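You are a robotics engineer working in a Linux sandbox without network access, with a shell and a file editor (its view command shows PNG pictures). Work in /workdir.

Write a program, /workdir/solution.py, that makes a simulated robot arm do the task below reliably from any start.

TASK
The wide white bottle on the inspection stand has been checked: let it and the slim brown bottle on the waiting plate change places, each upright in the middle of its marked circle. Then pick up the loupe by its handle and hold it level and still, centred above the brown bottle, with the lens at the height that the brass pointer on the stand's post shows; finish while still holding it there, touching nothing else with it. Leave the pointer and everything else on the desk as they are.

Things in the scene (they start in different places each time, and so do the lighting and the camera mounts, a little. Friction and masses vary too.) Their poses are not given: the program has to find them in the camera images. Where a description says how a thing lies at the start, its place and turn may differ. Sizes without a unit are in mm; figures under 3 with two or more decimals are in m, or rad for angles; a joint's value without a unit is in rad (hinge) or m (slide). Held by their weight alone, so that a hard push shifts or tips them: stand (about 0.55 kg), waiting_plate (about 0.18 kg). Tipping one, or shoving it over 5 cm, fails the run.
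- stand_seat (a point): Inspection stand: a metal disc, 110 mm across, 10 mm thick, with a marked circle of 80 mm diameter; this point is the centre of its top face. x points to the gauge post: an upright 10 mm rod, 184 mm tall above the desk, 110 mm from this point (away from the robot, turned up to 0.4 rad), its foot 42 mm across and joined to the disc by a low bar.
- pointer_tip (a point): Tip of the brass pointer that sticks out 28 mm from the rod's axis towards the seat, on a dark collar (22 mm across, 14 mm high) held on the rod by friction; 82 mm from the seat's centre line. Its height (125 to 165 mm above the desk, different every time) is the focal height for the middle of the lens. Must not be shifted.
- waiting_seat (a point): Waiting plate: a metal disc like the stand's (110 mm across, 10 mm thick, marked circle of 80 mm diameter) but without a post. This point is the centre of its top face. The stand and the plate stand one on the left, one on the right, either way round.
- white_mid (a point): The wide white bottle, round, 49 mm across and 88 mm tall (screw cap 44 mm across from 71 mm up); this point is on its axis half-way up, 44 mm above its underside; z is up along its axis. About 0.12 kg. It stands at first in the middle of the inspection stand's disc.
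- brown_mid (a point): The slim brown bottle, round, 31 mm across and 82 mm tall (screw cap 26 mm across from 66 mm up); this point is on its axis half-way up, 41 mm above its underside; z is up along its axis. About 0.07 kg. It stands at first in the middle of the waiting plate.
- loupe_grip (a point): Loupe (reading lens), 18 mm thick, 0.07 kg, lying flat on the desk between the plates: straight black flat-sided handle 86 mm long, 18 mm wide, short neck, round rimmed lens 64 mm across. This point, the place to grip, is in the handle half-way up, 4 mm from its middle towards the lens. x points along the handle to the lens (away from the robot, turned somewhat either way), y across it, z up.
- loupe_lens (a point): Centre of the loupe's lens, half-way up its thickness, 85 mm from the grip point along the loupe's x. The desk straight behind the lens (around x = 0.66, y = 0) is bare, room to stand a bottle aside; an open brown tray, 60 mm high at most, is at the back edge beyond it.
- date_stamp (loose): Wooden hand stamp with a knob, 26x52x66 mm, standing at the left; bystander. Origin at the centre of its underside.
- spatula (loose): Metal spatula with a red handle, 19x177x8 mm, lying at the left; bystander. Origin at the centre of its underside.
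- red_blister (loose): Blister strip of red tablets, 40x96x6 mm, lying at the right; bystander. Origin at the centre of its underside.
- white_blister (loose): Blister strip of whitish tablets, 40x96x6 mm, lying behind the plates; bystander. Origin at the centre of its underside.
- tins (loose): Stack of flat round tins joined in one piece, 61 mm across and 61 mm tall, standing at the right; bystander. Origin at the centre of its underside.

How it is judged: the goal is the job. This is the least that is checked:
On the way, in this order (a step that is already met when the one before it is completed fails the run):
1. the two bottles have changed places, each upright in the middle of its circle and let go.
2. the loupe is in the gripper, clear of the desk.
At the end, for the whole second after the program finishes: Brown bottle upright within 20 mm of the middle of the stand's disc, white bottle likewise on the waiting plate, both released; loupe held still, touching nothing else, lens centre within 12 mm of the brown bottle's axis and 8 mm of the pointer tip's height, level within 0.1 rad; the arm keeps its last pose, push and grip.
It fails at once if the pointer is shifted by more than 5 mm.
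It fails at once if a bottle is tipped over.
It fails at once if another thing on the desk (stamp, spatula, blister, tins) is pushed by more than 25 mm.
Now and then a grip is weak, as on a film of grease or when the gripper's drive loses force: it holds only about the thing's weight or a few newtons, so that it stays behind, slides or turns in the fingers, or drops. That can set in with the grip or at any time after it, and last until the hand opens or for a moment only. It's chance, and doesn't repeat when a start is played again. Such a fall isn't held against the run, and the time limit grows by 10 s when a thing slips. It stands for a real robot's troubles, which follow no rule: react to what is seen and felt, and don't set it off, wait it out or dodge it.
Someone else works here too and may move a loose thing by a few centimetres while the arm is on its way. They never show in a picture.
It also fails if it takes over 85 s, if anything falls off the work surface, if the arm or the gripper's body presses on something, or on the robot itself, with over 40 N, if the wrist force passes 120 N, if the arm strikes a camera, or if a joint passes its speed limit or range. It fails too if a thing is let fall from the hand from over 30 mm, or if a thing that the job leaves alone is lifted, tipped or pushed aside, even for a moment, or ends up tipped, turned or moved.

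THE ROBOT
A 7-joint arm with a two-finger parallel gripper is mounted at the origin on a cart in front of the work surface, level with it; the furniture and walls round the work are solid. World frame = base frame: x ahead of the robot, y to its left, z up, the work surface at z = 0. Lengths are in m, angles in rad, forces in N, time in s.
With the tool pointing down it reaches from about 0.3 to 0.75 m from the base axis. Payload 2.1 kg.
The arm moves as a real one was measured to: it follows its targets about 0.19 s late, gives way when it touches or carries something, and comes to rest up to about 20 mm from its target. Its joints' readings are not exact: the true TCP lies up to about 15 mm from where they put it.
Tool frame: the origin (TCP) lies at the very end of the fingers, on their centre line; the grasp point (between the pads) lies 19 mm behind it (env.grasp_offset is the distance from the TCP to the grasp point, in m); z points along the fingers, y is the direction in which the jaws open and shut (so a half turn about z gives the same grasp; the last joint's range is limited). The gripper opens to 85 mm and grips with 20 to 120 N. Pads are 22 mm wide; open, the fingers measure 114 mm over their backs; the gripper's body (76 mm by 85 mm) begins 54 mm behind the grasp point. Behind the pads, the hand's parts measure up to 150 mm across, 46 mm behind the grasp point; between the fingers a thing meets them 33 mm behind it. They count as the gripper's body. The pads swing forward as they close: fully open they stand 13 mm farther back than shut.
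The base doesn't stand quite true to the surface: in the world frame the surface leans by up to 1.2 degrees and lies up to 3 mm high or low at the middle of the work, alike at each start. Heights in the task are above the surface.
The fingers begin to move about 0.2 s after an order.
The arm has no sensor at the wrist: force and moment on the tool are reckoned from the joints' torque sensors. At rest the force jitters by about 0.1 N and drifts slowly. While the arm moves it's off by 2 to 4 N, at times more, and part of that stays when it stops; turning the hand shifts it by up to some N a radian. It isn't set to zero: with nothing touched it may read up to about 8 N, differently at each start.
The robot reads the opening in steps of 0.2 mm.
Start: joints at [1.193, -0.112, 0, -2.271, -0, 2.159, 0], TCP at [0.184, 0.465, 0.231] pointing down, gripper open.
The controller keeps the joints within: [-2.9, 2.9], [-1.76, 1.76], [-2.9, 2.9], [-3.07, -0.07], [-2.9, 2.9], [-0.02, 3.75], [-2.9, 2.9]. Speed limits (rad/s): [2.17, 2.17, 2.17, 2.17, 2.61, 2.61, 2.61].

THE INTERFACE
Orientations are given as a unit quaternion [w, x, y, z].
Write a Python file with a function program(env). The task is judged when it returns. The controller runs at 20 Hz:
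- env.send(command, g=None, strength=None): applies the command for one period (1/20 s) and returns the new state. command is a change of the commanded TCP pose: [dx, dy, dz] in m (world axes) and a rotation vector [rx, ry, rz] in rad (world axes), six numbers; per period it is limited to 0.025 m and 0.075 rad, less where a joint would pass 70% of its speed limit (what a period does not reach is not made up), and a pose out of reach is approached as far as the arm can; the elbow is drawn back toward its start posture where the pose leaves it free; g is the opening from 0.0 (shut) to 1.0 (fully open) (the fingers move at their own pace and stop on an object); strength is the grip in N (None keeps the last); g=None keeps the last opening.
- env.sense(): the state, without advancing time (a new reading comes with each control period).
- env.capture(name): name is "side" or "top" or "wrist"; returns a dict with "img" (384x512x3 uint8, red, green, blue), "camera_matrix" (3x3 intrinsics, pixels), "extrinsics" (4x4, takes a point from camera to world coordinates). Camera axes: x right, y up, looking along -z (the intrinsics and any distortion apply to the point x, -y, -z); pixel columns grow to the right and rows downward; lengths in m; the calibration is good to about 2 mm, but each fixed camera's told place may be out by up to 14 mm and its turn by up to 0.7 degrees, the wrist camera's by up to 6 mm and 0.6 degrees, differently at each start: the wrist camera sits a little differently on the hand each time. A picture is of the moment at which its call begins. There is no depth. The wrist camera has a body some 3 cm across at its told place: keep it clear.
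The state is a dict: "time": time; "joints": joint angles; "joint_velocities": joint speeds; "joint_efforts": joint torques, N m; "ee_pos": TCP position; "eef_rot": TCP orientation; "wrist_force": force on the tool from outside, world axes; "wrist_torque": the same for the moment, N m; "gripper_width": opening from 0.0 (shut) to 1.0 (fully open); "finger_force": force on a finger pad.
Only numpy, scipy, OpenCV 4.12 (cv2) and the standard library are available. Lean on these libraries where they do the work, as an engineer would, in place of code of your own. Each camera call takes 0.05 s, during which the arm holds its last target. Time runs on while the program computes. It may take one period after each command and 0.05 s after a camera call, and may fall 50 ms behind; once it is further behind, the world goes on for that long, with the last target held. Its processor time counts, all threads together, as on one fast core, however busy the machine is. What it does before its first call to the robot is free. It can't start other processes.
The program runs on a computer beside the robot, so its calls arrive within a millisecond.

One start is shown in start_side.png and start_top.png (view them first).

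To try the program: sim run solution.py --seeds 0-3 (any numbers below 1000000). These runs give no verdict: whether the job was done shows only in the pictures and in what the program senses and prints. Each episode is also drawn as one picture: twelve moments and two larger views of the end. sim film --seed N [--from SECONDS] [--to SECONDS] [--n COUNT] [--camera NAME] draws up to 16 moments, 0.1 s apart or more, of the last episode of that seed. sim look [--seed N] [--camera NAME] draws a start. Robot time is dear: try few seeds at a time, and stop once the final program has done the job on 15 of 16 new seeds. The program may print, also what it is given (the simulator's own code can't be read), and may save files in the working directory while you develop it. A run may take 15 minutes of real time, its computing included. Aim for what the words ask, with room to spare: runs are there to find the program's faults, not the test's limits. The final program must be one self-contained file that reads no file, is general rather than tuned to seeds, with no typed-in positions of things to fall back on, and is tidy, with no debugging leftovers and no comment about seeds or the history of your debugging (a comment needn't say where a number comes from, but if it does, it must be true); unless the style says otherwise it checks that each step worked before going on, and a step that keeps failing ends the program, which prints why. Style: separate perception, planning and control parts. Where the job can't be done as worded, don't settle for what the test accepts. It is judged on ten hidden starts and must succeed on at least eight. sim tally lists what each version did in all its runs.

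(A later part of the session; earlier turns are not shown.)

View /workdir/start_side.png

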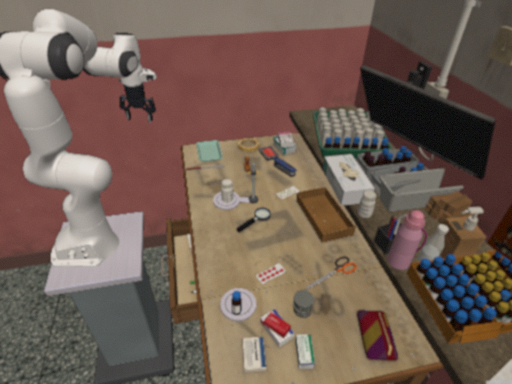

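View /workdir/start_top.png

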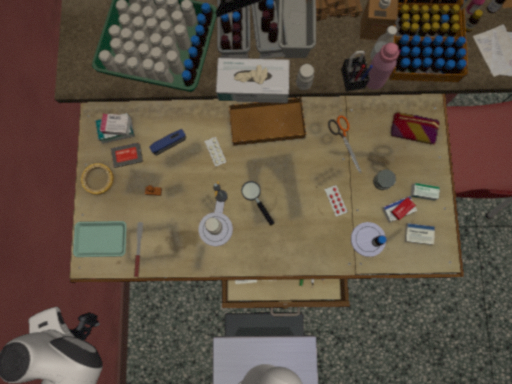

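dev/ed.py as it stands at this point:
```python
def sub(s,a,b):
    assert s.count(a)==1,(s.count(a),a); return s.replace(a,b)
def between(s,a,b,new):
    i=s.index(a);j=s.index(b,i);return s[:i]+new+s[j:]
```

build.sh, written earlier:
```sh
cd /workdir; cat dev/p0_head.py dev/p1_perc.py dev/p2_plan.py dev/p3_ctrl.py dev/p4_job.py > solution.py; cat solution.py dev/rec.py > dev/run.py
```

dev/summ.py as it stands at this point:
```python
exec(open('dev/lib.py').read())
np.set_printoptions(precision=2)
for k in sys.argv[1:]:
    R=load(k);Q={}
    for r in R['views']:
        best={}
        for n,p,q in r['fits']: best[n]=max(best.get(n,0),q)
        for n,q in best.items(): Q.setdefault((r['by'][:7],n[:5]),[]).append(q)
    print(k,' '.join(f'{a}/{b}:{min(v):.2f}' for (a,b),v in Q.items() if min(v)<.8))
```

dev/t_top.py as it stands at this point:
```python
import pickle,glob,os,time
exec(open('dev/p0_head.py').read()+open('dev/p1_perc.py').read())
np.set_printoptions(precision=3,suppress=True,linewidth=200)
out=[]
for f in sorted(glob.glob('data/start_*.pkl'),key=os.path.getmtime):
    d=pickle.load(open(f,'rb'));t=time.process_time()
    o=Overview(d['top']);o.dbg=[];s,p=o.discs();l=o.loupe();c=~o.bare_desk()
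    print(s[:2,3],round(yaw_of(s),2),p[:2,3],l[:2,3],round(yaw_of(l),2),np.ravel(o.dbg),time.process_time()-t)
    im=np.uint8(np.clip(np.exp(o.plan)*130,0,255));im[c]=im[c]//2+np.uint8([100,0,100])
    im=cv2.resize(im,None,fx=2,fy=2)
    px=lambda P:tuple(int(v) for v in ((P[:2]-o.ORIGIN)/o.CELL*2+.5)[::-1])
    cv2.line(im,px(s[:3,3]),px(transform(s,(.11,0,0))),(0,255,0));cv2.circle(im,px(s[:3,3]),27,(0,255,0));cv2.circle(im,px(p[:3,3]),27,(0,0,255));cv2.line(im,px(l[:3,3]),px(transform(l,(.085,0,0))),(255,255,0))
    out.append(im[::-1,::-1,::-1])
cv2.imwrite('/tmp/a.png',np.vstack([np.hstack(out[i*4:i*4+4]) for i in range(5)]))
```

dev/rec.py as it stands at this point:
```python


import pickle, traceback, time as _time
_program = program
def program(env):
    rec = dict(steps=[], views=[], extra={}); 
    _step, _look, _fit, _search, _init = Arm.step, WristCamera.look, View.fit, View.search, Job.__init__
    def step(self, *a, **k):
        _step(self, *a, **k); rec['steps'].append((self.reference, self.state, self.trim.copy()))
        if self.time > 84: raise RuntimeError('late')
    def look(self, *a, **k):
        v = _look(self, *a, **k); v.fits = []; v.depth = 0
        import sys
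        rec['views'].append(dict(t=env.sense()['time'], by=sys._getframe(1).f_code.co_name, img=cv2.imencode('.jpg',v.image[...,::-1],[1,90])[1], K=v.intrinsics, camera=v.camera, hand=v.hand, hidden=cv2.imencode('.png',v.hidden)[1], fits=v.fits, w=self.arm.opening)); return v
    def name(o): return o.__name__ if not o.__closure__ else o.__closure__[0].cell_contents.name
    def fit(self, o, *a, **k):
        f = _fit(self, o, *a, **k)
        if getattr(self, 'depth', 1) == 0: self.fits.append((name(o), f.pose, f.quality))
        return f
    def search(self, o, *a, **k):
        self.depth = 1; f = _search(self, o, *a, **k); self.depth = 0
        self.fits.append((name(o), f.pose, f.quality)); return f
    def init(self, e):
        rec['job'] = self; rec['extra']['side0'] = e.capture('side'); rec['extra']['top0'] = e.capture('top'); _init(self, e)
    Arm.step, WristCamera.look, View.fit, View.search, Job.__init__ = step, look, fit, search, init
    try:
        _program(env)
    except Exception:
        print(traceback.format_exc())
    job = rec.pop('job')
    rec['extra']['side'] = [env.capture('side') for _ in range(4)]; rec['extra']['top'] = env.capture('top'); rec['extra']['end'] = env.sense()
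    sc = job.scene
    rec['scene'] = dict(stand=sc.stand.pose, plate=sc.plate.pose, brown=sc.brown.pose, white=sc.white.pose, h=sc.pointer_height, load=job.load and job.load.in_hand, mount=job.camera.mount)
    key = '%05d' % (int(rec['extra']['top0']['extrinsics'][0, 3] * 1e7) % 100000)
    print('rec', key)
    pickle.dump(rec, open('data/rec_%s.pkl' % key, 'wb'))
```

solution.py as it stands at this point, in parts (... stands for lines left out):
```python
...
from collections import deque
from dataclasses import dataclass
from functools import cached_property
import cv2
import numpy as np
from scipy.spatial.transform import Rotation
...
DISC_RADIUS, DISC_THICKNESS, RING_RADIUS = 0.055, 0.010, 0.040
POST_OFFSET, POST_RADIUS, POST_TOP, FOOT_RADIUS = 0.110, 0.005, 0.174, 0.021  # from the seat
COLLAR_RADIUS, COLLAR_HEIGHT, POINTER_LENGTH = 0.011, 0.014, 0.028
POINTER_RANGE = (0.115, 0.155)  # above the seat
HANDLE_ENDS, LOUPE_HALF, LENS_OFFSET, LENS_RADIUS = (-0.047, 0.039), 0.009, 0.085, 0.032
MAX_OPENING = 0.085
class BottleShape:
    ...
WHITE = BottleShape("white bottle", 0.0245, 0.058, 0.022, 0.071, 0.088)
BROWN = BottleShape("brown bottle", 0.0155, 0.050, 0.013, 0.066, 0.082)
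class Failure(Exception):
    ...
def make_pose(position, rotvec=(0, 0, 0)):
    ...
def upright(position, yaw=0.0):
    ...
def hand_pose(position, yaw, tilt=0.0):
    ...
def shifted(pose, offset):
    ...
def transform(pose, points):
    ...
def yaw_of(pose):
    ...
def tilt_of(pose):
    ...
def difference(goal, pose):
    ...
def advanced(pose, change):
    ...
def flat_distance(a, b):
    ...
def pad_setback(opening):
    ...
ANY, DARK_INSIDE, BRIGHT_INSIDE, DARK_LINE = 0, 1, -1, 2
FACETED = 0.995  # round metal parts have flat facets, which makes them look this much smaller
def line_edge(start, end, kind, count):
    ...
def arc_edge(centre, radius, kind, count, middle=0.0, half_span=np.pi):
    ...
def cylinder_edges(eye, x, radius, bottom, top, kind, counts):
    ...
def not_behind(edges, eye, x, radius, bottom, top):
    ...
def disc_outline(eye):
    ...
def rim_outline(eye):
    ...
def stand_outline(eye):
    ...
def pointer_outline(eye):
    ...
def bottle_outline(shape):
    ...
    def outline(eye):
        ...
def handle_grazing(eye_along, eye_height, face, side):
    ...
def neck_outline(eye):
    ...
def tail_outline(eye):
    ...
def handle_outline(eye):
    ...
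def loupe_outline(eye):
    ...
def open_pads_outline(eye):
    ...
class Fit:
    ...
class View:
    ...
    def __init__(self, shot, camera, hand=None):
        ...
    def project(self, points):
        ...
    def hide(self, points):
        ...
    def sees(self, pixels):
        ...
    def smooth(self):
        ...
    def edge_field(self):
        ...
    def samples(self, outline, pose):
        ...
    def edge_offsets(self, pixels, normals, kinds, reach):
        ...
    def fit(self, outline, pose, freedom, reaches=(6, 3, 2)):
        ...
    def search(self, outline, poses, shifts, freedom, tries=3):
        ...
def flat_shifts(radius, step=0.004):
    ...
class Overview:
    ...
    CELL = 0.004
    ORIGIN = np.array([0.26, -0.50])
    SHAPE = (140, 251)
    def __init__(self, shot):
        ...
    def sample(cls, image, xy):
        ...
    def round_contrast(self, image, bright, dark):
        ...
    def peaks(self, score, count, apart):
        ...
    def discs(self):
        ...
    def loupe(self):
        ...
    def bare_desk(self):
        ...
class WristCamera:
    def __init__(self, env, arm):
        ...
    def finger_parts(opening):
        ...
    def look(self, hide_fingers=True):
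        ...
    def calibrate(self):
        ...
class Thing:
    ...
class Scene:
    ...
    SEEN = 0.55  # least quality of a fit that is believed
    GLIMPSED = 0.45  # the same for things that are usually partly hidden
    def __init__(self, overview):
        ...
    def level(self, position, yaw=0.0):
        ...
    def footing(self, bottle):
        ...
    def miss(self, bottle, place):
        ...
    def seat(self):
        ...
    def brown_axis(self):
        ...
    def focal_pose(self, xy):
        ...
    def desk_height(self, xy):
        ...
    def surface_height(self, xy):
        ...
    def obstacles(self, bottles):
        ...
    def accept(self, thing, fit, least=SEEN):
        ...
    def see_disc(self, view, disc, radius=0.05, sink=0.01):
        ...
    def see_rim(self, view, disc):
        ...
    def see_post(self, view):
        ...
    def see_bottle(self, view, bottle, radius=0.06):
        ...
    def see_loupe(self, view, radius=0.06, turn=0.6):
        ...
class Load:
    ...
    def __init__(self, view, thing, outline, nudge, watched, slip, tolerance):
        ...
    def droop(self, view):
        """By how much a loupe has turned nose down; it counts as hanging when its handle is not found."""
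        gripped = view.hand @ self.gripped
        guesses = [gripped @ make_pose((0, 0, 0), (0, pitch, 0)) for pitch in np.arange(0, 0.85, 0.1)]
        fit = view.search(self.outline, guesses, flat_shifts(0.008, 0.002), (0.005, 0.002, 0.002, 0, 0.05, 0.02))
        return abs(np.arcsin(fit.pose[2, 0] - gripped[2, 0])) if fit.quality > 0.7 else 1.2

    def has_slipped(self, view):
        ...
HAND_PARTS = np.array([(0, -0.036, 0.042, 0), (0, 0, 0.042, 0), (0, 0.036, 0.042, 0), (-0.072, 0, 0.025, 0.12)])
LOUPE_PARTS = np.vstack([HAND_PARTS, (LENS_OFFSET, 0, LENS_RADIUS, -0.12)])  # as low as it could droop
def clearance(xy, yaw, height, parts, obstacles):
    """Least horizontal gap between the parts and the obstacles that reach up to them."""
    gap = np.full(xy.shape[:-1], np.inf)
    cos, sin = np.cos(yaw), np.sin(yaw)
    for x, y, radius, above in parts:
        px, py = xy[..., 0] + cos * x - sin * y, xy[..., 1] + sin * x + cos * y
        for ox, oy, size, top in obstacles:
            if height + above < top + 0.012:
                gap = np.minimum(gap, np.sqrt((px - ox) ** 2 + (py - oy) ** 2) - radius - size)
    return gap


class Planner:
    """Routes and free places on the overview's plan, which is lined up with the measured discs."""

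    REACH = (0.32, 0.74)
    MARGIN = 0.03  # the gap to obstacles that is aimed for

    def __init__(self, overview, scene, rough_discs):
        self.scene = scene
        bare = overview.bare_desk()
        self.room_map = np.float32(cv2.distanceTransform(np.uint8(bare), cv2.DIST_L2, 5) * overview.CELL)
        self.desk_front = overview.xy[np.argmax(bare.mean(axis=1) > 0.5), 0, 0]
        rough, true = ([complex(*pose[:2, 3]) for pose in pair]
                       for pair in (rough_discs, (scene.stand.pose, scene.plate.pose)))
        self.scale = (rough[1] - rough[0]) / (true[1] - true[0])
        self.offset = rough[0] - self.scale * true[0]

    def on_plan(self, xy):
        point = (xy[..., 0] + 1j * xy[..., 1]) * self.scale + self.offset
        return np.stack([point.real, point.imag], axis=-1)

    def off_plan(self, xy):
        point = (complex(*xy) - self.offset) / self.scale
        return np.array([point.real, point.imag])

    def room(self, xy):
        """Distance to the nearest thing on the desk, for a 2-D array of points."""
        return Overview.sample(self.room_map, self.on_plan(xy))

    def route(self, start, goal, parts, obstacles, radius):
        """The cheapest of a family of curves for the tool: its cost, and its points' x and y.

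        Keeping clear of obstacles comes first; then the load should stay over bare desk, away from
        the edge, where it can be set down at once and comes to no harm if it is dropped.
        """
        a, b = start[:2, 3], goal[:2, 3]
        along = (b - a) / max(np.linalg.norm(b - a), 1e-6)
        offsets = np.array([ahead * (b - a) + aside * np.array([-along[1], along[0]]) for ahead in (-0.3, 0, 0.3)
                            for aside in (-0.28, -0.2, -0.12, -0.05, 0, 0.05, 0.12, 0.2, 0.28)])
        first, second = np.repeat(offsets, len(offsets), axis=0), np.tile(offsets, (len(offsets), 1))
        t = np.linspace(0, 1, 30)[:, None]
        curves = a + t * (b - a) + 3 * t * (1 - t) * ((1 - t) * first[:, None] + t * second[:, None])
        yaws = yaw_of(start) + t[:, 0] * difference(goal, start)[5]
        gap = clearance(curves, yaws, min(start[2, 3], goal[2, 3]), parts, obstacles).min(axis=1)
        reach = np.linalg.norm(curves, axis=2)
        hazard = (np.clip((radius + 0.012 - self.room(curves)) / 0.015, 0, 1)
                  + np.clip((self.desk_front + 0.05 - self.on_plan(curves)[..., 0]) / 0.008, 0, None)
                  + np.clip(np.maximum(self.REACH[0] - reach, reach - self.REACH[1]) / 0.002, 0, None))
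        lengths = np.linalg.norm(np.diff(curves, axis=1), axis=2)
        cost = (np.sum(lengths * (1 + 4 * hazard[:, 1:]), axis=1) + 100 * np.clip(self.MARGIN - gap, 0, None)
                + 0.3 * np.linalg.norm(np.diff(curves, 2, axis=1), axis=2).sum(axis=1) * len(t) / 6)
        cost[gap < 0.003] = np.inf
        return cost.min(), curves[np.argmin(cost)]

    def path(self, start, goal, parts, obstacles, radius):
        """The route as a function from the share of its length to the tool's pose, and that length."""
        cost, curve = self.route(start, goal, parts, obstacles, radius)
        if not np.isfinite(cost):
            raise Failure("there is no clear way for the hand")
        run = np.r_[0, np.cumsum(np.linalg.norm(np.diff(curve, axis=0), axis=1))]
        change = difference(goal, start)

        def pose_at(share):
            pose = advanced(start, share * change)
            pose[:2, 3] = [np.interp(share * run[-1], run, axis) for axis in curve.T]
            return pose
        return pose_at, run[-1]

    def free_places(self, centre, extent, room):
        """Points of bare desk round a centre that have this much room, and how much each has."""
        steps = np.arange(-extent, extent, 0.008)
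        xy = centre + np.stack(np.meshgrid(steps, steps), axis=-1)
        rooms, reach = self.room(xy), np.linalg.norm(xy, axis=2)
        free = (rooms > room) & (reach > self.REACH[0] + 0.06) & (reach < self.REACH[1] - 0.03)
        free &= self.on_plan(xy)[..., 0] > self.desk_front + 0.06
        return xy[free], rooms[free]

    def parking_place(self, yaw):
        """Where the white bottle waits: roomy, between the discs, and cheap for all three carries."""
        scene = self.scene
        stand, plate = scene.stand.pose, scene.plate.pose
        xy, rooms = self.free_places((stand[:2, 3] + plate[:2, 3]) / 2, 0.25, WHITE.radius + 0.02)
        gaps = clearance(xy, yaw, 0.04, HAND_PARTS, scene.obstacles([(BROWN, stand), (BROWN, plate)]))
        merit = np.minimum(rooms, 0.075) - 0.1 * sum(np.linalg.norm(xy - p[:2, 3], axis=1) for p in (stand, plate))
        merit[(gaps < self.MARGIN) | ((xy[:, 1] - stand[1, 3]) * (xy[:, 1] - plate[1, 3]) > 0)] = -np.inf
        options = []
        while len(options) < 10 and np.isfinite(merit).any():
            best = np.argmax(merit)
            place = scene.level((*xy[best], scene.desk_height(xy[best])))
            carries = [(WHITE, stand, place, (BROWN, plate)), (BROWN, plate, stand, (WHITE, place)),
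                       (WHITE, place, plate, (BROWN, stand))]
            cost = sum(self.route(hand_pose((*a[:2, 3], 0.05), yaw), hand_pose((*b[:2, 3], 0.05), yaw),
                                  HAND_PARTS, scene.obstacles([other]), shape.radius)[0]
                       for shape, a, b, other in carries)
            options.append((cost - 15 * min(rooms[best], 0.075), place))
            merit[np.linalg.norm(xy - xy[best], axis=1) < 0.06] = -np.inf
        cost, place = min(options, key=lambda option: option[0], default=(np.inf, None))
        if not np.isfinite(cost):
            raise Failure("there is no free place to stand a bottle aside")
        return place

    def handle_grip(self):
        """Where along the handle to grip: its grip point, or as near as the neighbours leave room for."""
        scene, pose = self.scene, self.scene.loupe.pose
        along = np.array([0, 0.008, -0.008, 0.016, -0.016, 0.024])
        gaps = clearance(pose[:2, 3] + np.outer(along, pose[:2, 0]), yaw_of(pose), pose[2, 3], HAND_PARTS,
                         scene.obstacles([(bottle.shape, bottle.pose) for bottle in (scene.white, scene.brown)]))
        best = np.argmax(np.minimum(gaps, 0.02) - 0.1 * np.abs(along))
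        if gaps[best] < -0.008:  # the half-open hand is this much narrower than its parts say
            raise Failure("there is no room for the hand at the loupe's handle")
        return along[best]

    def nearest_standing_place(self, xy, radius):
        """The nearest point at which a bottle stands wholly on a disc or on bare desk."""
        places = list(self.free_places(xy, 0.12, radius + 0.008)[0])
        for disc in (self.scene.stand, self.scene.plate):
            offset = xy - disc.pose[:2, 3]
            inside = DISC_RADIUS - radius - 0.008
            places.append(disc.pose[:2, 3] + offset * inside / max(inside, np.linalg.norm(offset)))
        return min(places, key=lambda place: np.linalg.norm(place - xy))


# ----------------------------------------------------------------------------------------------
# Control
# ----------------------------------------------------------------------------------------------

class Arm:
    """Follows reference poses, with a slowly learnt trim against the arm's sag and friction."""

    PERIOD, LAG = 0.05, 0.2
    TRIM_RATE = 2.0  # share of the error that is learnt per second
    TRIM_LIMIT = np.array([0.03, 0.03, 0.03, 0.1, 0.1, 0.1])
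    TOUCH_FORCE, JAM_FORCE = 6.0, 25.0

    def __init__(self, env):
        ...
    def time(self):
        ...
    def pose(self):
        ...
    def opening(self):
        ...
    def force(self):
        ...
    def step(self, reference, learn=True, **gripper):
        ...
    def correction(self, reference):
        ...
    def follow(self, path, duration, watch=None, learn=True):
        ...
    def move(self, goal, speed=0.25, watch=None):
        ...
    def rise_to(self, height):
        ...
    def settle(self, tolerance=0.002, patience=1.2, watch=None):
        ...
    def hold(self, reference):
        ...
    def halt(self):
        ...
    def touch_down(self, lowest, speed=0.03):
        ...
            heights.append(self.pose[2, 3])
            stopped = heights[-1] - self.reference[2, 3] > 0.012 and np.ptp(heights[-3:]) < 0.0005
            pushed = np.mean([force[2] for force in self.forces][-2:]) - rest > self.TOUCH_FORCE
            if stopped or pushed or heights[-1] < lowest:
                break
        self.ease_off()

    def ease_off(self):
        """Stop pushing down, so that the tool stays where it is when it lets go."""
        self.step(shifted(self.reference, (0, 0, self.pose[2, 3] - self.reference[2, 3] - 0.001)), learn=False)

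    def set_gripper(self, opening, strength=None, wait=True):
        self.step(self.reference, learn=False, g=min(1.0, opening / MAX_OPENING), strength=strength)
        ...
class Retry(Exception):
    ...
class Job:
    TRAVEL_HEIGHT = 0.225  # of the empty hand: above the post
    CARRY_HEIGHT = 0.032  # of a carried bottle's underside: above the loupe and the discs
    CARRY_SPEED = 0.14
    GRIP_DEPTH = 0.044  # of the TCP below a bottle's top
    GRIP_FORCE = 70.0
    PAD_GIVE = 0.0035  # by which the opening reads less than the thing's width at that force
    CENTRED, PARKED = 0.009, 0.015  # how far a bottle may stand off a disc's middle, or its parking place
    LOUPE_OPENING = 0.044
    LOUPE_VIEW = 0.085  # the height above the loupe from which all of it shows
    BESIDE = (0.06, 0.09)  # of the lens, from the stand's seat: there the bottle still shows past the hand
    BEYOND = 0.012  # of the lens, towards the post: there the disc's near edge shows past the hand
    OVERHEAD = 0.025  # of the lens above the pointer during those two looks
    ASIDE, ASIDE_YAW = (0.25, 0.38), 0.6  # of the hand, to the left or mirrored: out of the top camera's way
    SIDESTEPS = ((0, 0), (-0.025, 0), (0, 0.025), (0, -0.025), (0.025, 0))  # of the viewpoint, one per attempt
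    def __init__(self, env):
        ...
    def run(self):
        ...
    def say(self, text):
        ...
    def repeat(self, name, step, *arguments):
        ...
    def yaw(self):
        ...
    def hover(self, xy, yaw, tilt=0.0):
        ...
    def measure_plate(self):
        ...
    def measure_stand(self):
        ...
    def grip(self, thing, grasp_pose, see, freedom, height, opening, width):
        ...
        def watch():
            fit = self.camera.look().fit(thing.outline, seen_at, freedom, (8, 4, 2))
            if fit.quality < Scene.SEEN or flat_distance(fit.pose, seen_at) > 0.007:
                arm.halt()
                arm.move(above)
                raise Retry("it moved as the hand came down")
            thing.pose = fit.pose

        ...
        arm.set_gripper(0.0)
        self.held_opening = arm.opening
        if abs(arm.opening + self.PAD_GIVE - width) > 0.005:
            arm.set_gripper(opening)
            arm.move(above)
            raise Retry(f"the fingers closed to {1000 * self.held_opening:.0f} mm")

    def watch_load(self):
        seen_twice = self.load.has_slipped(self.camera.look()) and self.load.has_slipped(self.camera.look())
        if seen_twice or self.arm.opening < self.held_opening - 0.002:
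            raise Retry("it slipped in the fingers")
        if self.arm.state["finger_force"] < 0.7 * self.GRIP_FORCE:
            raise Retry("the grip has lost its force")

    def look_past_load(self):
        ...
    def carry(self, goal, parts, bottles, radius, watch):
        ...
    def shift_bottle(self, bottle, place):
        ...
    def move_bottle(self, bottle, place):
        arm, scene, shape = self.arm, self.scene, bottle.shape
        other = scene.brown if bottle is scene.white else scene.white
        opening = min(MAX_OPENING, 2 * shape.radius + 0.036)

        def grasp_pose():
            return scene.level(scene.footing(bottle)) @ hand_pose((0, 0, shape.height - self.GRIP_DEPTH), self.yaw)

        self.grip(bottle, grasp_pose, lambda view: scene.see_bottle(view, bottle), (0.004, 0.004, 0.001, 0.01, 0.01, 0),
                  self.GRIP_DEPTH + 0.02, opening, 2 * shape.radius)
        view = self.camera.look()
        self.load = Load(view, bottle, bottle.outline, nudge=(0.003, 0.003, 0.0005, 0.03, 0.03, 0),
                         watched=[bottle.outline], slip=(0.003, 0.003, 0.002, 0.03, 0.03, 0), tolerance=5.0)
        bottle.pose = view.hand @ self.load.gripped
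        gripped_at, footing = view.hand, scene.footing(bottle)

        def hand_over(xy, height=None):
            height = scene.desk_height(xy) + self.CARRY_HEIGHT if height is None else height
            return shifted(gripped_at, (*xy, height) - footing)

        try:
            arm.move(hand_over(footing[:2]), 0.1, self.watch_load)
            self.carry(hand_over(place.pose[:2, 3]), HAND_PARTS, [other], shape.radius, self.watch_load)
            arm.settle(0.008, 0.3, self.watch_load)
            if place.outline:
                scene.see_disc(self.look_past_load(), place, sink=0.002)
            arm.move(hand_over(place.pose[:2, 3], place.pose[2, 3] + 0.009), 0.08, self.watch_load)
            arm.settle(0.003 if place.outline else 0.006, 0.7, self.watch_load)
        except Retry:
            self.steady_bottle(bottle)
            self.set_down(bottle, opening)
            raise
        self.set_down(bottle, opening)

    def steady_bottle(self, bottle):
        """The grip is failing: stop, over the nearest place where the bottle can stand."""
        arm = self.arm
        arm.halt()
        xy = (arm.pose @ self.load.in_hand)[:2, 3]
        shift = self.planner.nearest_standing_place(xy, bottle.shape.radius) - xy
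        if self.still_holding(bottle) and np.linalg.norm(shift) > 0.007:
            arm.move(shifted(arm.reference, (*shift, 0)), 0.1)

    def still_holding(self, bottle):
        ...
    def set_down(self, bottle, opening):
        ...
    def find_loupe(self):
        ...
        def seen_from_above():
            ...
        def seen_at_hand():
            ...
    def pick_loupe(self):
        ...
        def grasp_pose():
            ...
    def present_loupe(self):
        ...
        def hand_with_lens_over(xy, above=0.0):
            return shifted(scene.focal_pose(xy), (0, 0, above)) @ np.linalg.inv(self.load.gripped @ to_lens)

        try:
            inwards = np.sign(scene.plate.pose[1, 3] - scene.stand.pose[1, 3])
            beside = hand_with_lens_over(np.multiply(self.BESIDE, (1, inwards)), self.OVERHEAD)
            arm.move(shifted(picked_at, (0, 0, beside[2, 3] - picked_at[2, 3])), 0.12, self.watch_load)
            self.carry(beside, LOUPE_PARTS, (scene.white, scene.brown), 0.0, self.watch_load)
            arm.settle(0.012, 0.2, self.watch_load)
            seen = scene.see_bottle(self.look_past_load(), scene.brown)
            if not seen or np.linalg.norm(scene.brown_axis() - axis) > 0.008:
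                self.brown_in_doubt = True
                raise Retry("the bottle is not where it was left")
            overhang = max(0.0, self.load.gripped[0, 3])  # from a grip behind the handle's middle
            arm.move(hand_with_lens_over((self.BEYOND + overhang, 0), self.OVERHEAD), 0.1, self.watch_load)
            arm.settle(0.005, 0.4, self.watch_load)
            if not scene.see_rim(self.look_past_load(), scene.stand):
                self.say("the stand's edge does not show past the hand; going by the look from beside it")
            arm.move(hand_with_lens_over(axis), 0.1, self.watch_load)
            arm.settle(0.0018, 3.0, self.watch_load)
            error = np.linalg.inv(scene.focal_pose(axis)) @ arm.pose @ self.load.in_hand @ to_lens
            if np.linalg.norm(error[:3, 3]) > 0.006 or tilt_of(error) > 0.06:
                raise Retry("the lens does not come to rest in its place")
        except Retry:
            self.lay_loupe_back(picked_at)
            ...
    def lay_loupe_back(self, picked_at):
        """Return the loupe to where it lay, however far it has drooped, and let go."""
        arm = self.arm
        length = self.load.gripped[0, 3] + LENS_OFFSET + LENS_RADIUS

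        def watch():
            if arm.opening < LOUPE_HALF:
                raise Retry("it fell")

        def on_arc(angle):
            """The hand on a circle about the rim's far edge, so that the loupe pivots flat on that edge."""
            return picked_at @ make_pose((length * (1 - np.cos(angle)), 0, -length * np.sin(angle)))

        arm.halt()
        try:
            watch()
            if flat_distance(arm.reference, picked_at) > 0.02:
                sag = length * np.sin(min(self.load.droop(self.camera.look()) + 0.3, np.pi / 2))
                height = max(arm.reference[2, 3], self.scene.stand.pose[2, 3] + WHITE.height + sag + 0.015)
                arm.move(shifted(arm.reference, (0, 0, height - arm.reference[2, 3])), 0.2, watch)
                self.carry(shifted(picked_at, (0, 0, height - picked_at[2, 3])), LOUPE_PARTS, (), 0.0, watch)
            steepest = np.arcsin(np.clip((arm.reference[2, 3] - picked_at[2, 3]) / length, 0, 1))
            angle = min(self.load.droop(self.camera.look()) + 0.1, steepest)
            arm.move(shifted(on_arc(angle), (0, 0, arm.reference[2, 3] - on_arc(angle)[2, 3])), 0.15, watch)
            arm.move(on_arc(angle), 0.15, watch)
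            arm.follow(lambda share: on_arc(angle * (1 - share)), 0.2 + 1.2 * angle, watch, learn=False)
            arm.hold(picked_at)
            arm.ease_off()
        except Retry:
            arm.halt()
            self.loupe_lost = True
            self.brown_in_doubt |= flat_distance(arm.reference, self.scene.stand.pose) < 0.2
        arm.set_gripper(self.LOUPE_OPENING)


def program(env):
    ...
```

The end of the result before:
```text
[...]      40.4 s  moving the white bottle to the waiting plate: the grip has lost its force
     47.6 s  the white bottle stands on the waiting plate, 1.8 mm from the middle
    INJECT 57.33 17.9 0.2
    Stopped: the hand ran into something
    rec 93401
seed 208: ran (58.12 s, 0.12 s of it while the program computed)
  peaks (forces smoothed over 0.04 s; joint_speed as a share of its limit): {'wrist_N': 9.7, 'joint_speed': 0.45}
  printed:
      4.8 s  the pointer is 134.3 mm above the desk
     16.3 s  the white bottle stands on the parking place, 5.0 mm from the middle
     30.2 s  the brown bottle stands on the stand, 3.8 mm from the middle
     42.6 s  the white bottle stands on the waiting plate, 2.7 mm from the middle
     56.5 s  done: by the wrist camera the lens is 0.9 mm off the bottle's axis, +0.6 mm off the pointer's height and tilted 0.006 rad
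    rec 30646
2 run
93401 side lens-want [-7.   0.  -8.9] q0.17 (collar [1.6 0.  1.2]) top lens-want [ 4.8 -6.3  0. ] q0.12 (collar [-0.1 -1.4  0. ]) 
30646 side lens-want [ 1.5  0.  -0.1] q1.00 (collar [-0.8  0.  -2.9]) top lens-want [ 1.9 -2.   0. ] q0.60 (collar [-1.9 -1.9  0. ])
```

```bash
cd /workdir && python3 - <<'E'
exec(open('dev/lib.py').read())
R=load(93401); listing(R,52,70,skip=('watch',)); steps(R,57.2,66,3)
I=[tile(r,2) for r in R['views'] if r['t']>57.3 and r['by']!='watch_load' or 57.5<r['t']]
sheet(I[-8:],4)
E
sim film --seed 205 --from 57.3 --to 64.5 --n 16 --camera wrist
```

View /tmp/a.png

```text
53.68 pick_loupe [529.7  67.6  10.2] handle [529.   67.6  16.1] 0.95 neck_o [529.2  67.6  16.1] 1.00
53.78 watch_load [529.6  67.5   9.9] neck_o [529.1  67.5  15.9] 1.00
53.88 watch_load [529.6  67.5   9.9] neck_o [529.1  67.5  15.9] 1.00
53.98 watch_load [529.7  67.5   9.9] neck_o [529.2  67.5  15.9] 1.00
54.08 watch_load [530.2  67.5  10.2] neck_o [529.6  67.6  16.2] 1.00
54.18 watch_load [532.   67.7  11.7] neck_o [531.4  67.7  17.7] 1.00
54.28 watch_load [534.9  68.   16.4] neck_o [534.3  68.   22.4] 1.00
54.38 watch_load [536.7  67.9  25.1] neck_o [536.1  67.9  31.1] 1.00
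54.48 watch_load [537.4  67.4  37.7] neck_o [536.7  67.4  43.7] 1.00
54.58 watch_load [537.2  67.   53.3] neck_o [536.6  67.1  59.2] 1.00
54.68 watch_load [536.4  66.9  70.3] neck_o [535.8  66.9  76.3] 1.00
54.78 watch_load [534.9  66.9  87.4] neck_o [534.3  67.   93.4] 1.00
54.88 watch_load [533.   67.1 103.6] neck_o [532.5  67.1 109.6] 1.00
54.98 watch_load [531.   67.3 118.3] neck_o [530.4  67.4 124.2] 1.00
55.08 watch_load [529.1  67.6 131. ] neck_o [528.6  67.6 136.9] 1.00
55.18 watch_load [527.7  67.8 141.3] neck_o [527.2  67.8 147.3] 1.00
55.28 watch_load [526.7  68.1 148.8] neck_o [526.2  68.1 154.8] 1.00
55.38 watch_load [526.2  68.3 153.3] neck_o [525.6  68.3 159.3] 1.00
55.48 watch_load [525.9  68.6 154.8] neck_o [525.3  68.6 160.8] 1.00
55.58 watch_load [525.6  69.3 154.8] neck_o [525.1  69.3 160.8] 1.00
55.68 watch_load [525.3  72.  155.3] neck_o [524.8  72.  161.3] 1.00
55.78 watch_load [525.5  78.3 157.2] neck_o [525.   78.2 163.2] 1.00
55.88 watch_load [526.1  88.3 160.3] neck_o [525.6  88.2 166.3] 1.00
55.98 watch_load [526.9 101.9 163.5] neck_o [526.3 101.8 169.5] 1.00
56.08 watch_load [527.6 118.5 165.8] neck_o [527.1 118.4 171.8] 1.00
56.18 watch_load [528.3 136.6 167. ] neck_o [527.8 136.6 173. ] 1.00
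56.28 watch_load [529.2 155.  167.2] neck_o [528.7 154.9 173.1] 1.00
56.38 watch_load [530.1 172.6 166.5] neck_o [529.6 172.5 172.5] 1.00
56.48 watch_load [531.1 188.4 165.4] neck_o [530.6 188.3 171.4] 1.00
56.58 watch_load [532.3 201.5 164.1] neck_o [531.8 201.4 170.1] 1.00
56.68 watch_load [533.5 211.6 163. ] neck_o [533.1 211.5 168.9] 1.00
56.78 watch_load [534.7 218.3 161.9] neck_o [534.3 218.3 167.9] 1.00
56.88 watch_load [536.  221.7 161.3] neck_o [535.5 221.6 167.3] 1.00
56.93 look_past_load [536.7 222.3 161.1] disc_o [586.8 301.2  23.5] 0.89 brown  [590.8 304.2  23.1] 0.88 brown  [591.  304.4  22.7] 0.89 brown  [590.2 303.4  23.1] 0.79 brown  [590.1 303.5  23. ] 0.80 brown  [591.  304.2  22.8] 0.94
57.03 watch_load [538.3 222.5 161.3] neck_o [537.9 222.4 167.3] 1.00
57.13 watch_load [539.5 222.6 161.6] neck_o [539.  222.6 167.6] 1.00
57.23 watch_load [540.3 222.8 162.1] neck_o [539.9 222.8 168.1] 1.00
57.33 watch_load [540.5 224.4 162.7] neck_o [540.  224.4 168.7] 1.00
57.43 watch_load [539.5 229.  163.2] neck_o [539.  229.  169.2] 1.00
57.53 watch_load [537.2 236.8 163.8] neck_o [536.7 236.8 169.8] 1.00
57.63 watch_load [534.  246.9 164.3] neck_o [533.8 246.9 170.3] 1.00
57.98 lay_loupe_back [529.6 262.3 164.9] handle [537.1 260.8 170.7] 0.46
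60.33 lay_loupe_back [523.7  67.6 243.2] handle [523.2  67.7 249. ] 0.45
57.48 [537.2 236.8 163.8] [  6.7 -19.7  -0.4   0.9   2.    3.3] [0.4 3.1 4.1] [ 0.9 -2.1 -3.1] 16.0 73.0
57.73 [528.8 264.  165.3] [-3.4 11.5  0.7 -0.5 -1.2 -0.6] [0.4 3.1 4.2] [-1.6 -0.7 -4.1] 18.0 0.4
57.88 [528.5 264.6 165. ] [-3.7 12.1  0.5 -2.7  0.1 -0.8] [0.4 3.1 4.2] [ 0.2 -1.7 -1.6] 15.8 68.3
58.08 [532.1 257.2 164.8] [ -0.2   4.7  -4.4  -5.5  -0.8 -13.9] [0.6 1.4 4.3] [ 0.8 -0.4 -2. ] 15.8 68.3
58.23 [533.  256.4 166.4] [  0.8   3.8 -24.   -6.7   0.3 -15.8] [0.4 0.2 4.3] [ 2.6 -1.5 -4.8] 15.8 68.3
58.38 [535.5 255.9 177.6] [  3.3   3.4 -40.9 -11.3   4.9 -17.7] [-0.3 -0.8  4.3] [ 1.8 -2.4 -5.2] 15.8 68.3
58.53 [538.5 254.3 203. ] [  6.3   1.8 -36.  -15.9   3.  -14.9] [-1.9 -1.6  4.3] [-1.3 -1.2 -2.3] 15.8 68.3
58.68 [539.2 252.1 230.2] [  7.   -0.  -12.5 -16.5  -6.6  -9.9] [-4.  -1.7  4.3] [ 1.3 -2.7 -1. ] 15.8 68.3
58.83 [537.7 250.7 243.7] [  5.6   5.1   0.9 -11.8 -12.6  -6.9] [-5.8 -1.8  4.3] [-0.2 -1.3 -2.4] 15.8 68.3
58.98 [537.7 247.3 244.5] [ 6.  15.3  1.8 -8.8 -8.7 -4.7] [-7.5 -1.8  3.7] [-1.2 -1.6 -2.8] 15.8 68.3
59.13 [537.3 236.1 240.6] [  5.9  23.8  -2.2 -10.3   2.4  -4.2] [-9.3 -1.8  3.9] [ 1.4  0.6 -3. ] 15.8 68.3
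59.28 [535.7 217.8 238.5] [  4.8  29.5  -4.2 -12.6  12.6  -4.4] [-10.9  -1.8   5.1] [ 0.4 -1.3 -1.9] 15.8 68.3
59.43 [533.3 193.3 239.9] [  3.   31.4  -2.9 -13.   19.   -5.1] [-12.   -1.8   6.1] [ 0.1 -0.3 -1.5] 15.8 68.3
59.58 [530.1 164.8 242.7] [  0.4  29.5  -0.  -11.9  23.   -5.9] [-12.4  -1.8   6.4] [ 1.6  0.2 -2.2] 15.8 68.3
59.73 [527.2 136.4 245. ] [-2.  25.5  2.3 -8.6 21.7 -6.1] [-12.   -1.8   6. ] [ 1.5  0.3 -2.3] 15.8 68.3
59.88 [525.4 110.6 245.5] [-3.4 19.9  2.7 -4.5 15.9 -5.4] [-11.1  -1.8   5.2] [ 1.3 -2.4 -1.9] 15.8 68.3
60.03 [524.2  89.2 244.7] [-4.3 12.8  2.  -1.3 10.3 -4.2] [-9.9 -1.8  4.5] [-0.6 -2.  -1.3] 15.8 68.3
60.18 [523.7  73.8 243.7] [-4.7  4.6  0.9  0.7  6.3 -2.6] [-8.5 -1.8  4.1] [ 1.6 -1.9 -2.9] 15.8 68.3
60.38 [524.1  64.8 242.9] [-5.  -3.5  0.1  1.9  2.5 -0.8] [-6.6 -1.8  3.9] [ 0.9 -1.3 -3.5] 15.8 68.3
60.53 [524.8  64.5 243. ] [-15.4  -1.8   0.3   2.3  -0.1  -0.1] [-6.6 -1.5  3.9] [-0.4 -1.7 -2.7] 15.8 68.3
60.68 [527.5  63.9 243.9] [-33.6   1.3   1.2   3.9  -6.5   1.5] [-6.6 -1.5  3.7] [-2.2  0.6 -3.1] 15.8 68.3
60.83 [539.9  60.8 246.8] [-44.5   2.4   4.    6.  -16.1   2.1] [-6.6 -1.5  2.8] [ 0.6 -2.4 -1.3] 15.8 68.4
60.98 [563.   56.4 247.9] [-39.6   1.2   5.1   6.8 -27.8   1.1] [-6.6 -1.5  1.3] [ 1.6 -2.  -3.7] 15.8 68.3
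61.13 [586.2  52.3 244.2] [-23.   -1.7   1.5   4.8 -31.9  -0.5] [-6.6 -1.5  0.3] [ 1.3 -1.7 -1.6] 15.8 68.3
61.28 [599.3  50.1 238.5] [ -9.8  -3.9   1.7   0.8 -21.5  -1.8] [-6.6 -1.1  0.3] [ 0.6 -0.5 -2.3] 15.8 68.3
61.43 [603.4  50.  232.4] [ -5.8  -4.   12.4  -1.6 -11.8  -2. ] [-5.4  0.1  0.3] [ 1.  -1.6 -1.2] 15.8 68.3
61.58 [601.6  50.6 221.8] [-7.6 -3.4 25.9 -2.9  5.7 -1.3] [-3.3  1.2  0.3] [ 0.6 -2.3 -0.3] 15.8 68.3
61.73 [602.6  52.2 204. ] [-6.5 -1.8 34.7 -3.  18.1  0. ] [-1.1  1.9  0.3] [-0.3 -3.5  0.1] 15.8 68.3
61.88 [606.6  53.5 177.4] [-2.6 -0.5 31.8 -2.6 16.9  1.1] [0.1 2.2 0.3] [-0.7 -1.5 -1.7] 15.8 68.3
62.03 [608.7  53.8 149.5] [-0.5 -0.2 19.8 -2.9 15.5  1.6] [0.4 2.3 0.3] [ 0.1  0.1 -1.6] 15.8 68.3
62.18 [613.9  53.4 147.8] [ 4.7 -0.6 23.1 -0.4  0.5  1.3] [-1.   2.4  0.3] [-1.5 -2.  11.7] 15.8 70.1
62.33 [614.3  53.1 147.7] [ 7.6 -1.3 23.8  0.8 -1.3  0.8] [-1.   2.4  0.3] [-1.8 -3.3 14.3] 15.8 70.4
62.48 [614.2  53.3 147.7] [14.9 -2.4 26.5  1.7 -3.6  0.9] [-1.   2.4  0.3] [-1.1 -3.8 15. ] 15.8 70.7
62.63 [611.9  53.8 147.8] [23.7 -3.8 32.   3.3 -9.8  1.7] [-1.   2.4  0.3] [-0.3 -3.3 18.3] 15.8 70.9
62.78 [607.1  54.8 148.2] [ 32.5  -5.1  41.2   5.8 -22.5   3.3] [-1.   2.4  0.3] [ 2.1 -3.6 20.2] 15.8 71.2
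62.93 [601.   55.8 148.5] [ 40.3  -6.6  53.9   9.  -41.6   5.2] [-1.   2.4  0.3] [ 1.6 -4.5 24.3] 15.8 71.6
63.08 [594.8  57.  148.6] [ 46.6  -7.7  69.6  12.7 -65.7   7.4] [-1.   2.4  0.3] [ 0.  -5.1 30.9] 16.0 72.3
63.23 [590.8  58.2 148.7] [-1.   0.3  0.   1.2 -9.9  0.5] [-1.   2.4  0.3] [ 2.5 -7.2 39.6] 16.0 73.4
63.38 [588.4  58.  150. ] [ -3.5   0.2   1.3   3.  -22.7   0.3] [-1.   2.4  0.3] [ 3.2 -3.5 14.5] 15.8 69.9
picture: /workdir/pics/part_3_205.png
```

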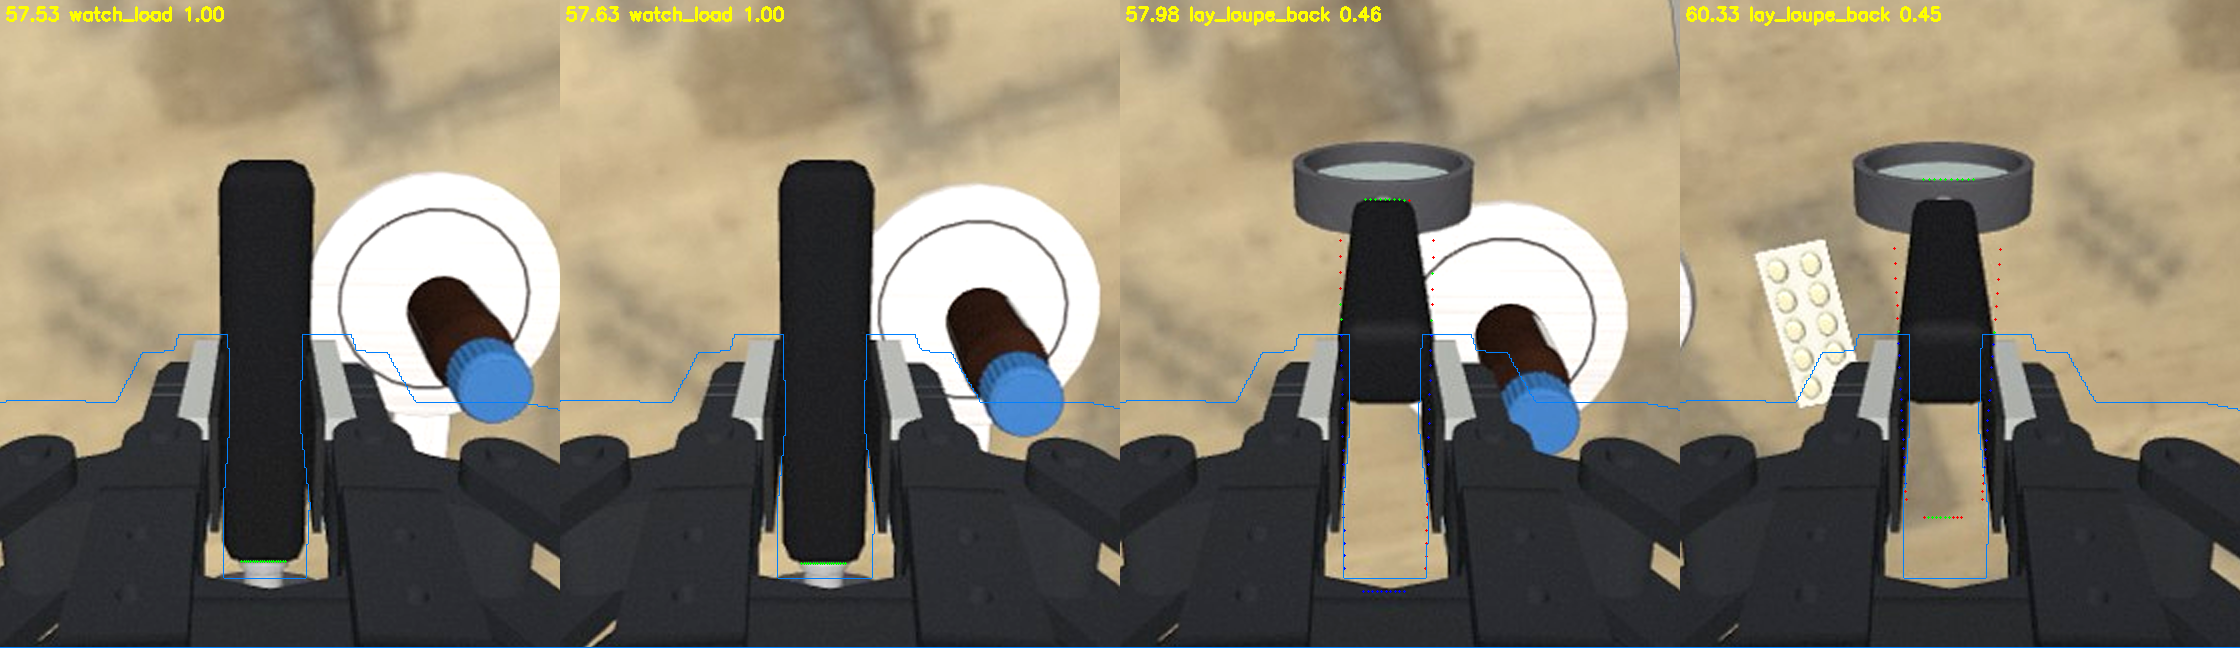

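```bash
cd /workdir && python3 - <<'E'
import sys; sys.path.insert(0,'dev')
from ed import *
s=open('dev/p1_perc.py').read()
s=sub(s,"if fit.quality > 0.7 else 1.2","if fit.quality > 0.7 else np.pi / 2")
open('dev/p1_perc.py','w').write(s)
s=open('dev/p3_ctrl.py').read()
s=sub(s,"    TOUCH_FORCE, JAM_FORCE = 6.0, 25.0\n","    TOUCH_FORCE, WEDGE_FORCE, JAM_FORCE = 6.0, 8.0, 25.0\n    LIGHTEST_GRIP = 20.0\n")
s=sub(s,"    def ease_off(self):",'''    def lay_down(self, goal, length, watch):
        """Sink to `goal` with a drooping load, so that it pivots flat on its end, `length` ahead of the goal.

        The tool keeps outside a circle about that end. When the load wedges against the desk all the same,
        the tool draws back farther, with a grip light enough to let the load turn.
        """
        rest, deadline = self.force[2], self.time + 8.0
        while (height := self.reference[2, 3] - goal[2, 3]) > 0.0005:
            ahead = transform(np.linalg.inv(goal), self.reference[:3, 3])[0]
            push = self.state["wrist_force"][2] - rest
            if ahead < -0.06 or self.time > deadline:
                self.halt()
                raise Failure("the load cannot be laid flat")
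            stride = np.clip(height / 4, 0.001, 0.005)
            back, up = -stride * goal[:3, 0], np.array([0, 0, stride])
            if push > self.WEDGE_FORCE and height > 0.02:
                shift = back + up if push > 2 * self.WEDGE_FORCE else back
                self.step(shifted(self.reference, shift), learn=False, strength=self.LIGHTEST_GRIP)
            else:
                shift = back if np.hypot(length - ahead, height) < length - stride else -up
                self.step(shifted(self.reference, shift), learn=False)
            watch()
        self.hold(self.reference)
        self.ease_off()

    def ease_off(self):''')
open('dev/p3_ctrl.py','w').write(s)
s=open('dev/p4_job.py').read()
s=between(s,"        def on_arc(angle):","        arm.halt()\n        try:","")
s=between(s,"                self.carry(shifted(picked_at, (0, 0, height","        except Retry:\n            arm.halt()\n            self.loupe_lost","""                above = shifted(picked_at, (0, 0, height - picked_at[2, 3]))
                self.carry(above, LOUPE_PARTS, [self.scene.white], 0.0, watch)
            height = arm.reference[2, 3] - picked_at[2, 3]
            angle = min(self.load.droop(self.camera.look()), np.arcsin(np.clip(height / length, 0, 1)))
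            forward = length * (1 - np.cos(angle))  # brings the drooping rim over the place where it lay
            arm.move(shifted(picked_at, forward * picked_at[:3, 0] + (0, 0, height)), 0.15, watch)
            arm.lay_down(picked_at, length, watch)
""")
s=sub(s,"        arm.set_gripper(self.LOUPE_OPENING)\n","        self.scene.loupe.pose = arm.pose @ self.load.gripped if not self.loupe_lost else self.scene.loupe.pose\n        arm.set_gripper(self.LOUPE_OPENING)\n") if 0 else s
s=sub(s,"            arm.lay_down(picked_at, length, watch)\n","            arm.lay_down(picked_at, length, watch)\n            self.scene.loupe.pose = arm.pose @ self.load.gripped\n")
open('dev/p4_job.py','w').write(s)
s=open('dev/rec.py').read()
s=sub(s,"self.time > 84","self.time > 84.3")
open('dev/rec.py','w').write(s)
E
sh dev/build.sh; awk 'length>120' solution.py; sed -n '/def lay_loupe_back/,$p' solution.py
echo '{"30646":[[16,2.5,17.7,0.1]],"93401":[[16,4.2,17.9,0.2]]}' > dev/faults.json
sim run dev/run_inj.py --seeds 205,208 | grep -v drawn;  python3 dev/valid.py 93401 30646
```

```text
    def lay_loupe_back(self, picked_at):
        """Return the loupe to where it lay, however far it has drooped, and let go."""
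        arm = self.arm
        length = self.load.gripped[0, 3] + LENS_OFFSET + LENS_RADIUS

        def watch():
            if arm.opening < LOUPE_HALF:
                raise Retry("it fell")

        arm.halt()
        try:
            watch()
            if flat_distance(arm.reference, picked_at) > 0.02:
                sag = length * np.sin(min(self.load.droop(self.camera.look()) + 0.3, np.pi / 2))
                height = max(arm.reference[2, 3], self.scene.stand.pose[2, 3] + WHITE.height + sag + 0.015)
                arm.move(shifted(arm.reference, (0, 0, height - arm.reference[2, 3])), 0.2, watch)
                above = shifted(picked_at, (0, 0, height - picked_at[2, 3]))
                self.carry(above, LOUPE_PARTS, [self.scene.white], 0.0, watch)
            height = arm.reference[2, 3] - picked_at[2, 3]
            angle = min(self.load.droop(self.camera.look()), np.arcsin(np.clip(height / length, 0, 1)))
            forward = length * (1 - np.cos(angle))  # brings the drooping rim over the place where it lay
            arm.move(shifted(picked_at, forward * picked_at[:3, 0] + (0, 0, height)), 0.15, watch)
            arm.lay_down(picked_at, length, watch)
            self.scene.loupe.pose = arm.pose @ self.load.gripped
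        except Retry:
            arm.halt()
            self.loupe_lost = True
            self.brown_in_doubt |= flat_distance(arm.reference, self.scene.stand.pose) < 0.2
        arm.set_gripper(self.LOUPE_OPENING)


def program(env):
    try:
        Job(env).run()
    except Failure as reason:
        print(f"Stopped: {reason}")
seed 205: ran (63.78 s, 0.53 s of it while the program computed)
  peaks (forces smoothed over 0.04 s; joint_speed as a share of its limit): {'wrist_N': 15.39, 'joint_speed': 0.45}; upsets: ['loupe was moved 21 mm at 8.9 s']
  printed:
      5.1 s  the pointer is 135.2 mm above the desk
     18.6 s  the white bottle stands on the parking place, 1.9 mm from the middle
     32.6 s  the brown bottle stands on the stand, 3.7 mm from the middle
     45.2 s  the white bottle stands on the waiting plate, 1.4 mm from the middle
    INJECT 54.88 17.9 0.2
    Stopped: the load cannot be laid flat
    rec 93401
seed 208: ran (67.83 s, 0.23 s of it while the program computed)
  peaks (forces smoothed over 0.04 s; joint_speed as a share of its limit): {'wrist_N': 10.14, 'joint_speed': 0.45}
  printed:
      4.8 s  the pointer is 134.3 mm above the desk
     16.4 s  the white bottle stands on the parking place, 5.8 mm from the middle
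     30.2 s  the brown bottle stands on the stand, 3.7 mm from the middle
     42.6 s  the white bottle stands on the waiting plate, 2.6 mm from the middle
    INJECT 50.63 17.7 0.1
     55.1 s  holding the loupe over the brown bottle: the grip has lost its force
     66.2 s  done: by the wrist camera the lens is 0.7 mm off the bottle's axis, -0.3 mm off the pointer's height and tilted 0.004 rad
    rec 30646
2 run
93401 side lens-want [ 0.7 -0.  -7.5] q0.21 (collar [1.9 0.  1.1]) top lens-want [ 5.6 -9.4  0. ] q0.21 (collar [-0.1 -1.5  0. ]) 
30646 side lens-want [ 2.   0.  -0.8] q1.00 (collar [-0.7  0.  -3.1]) top lens-want [ 2.6 -1.1  0. ] q0.35 (collar [-2.1 -1.5  0. ])
```

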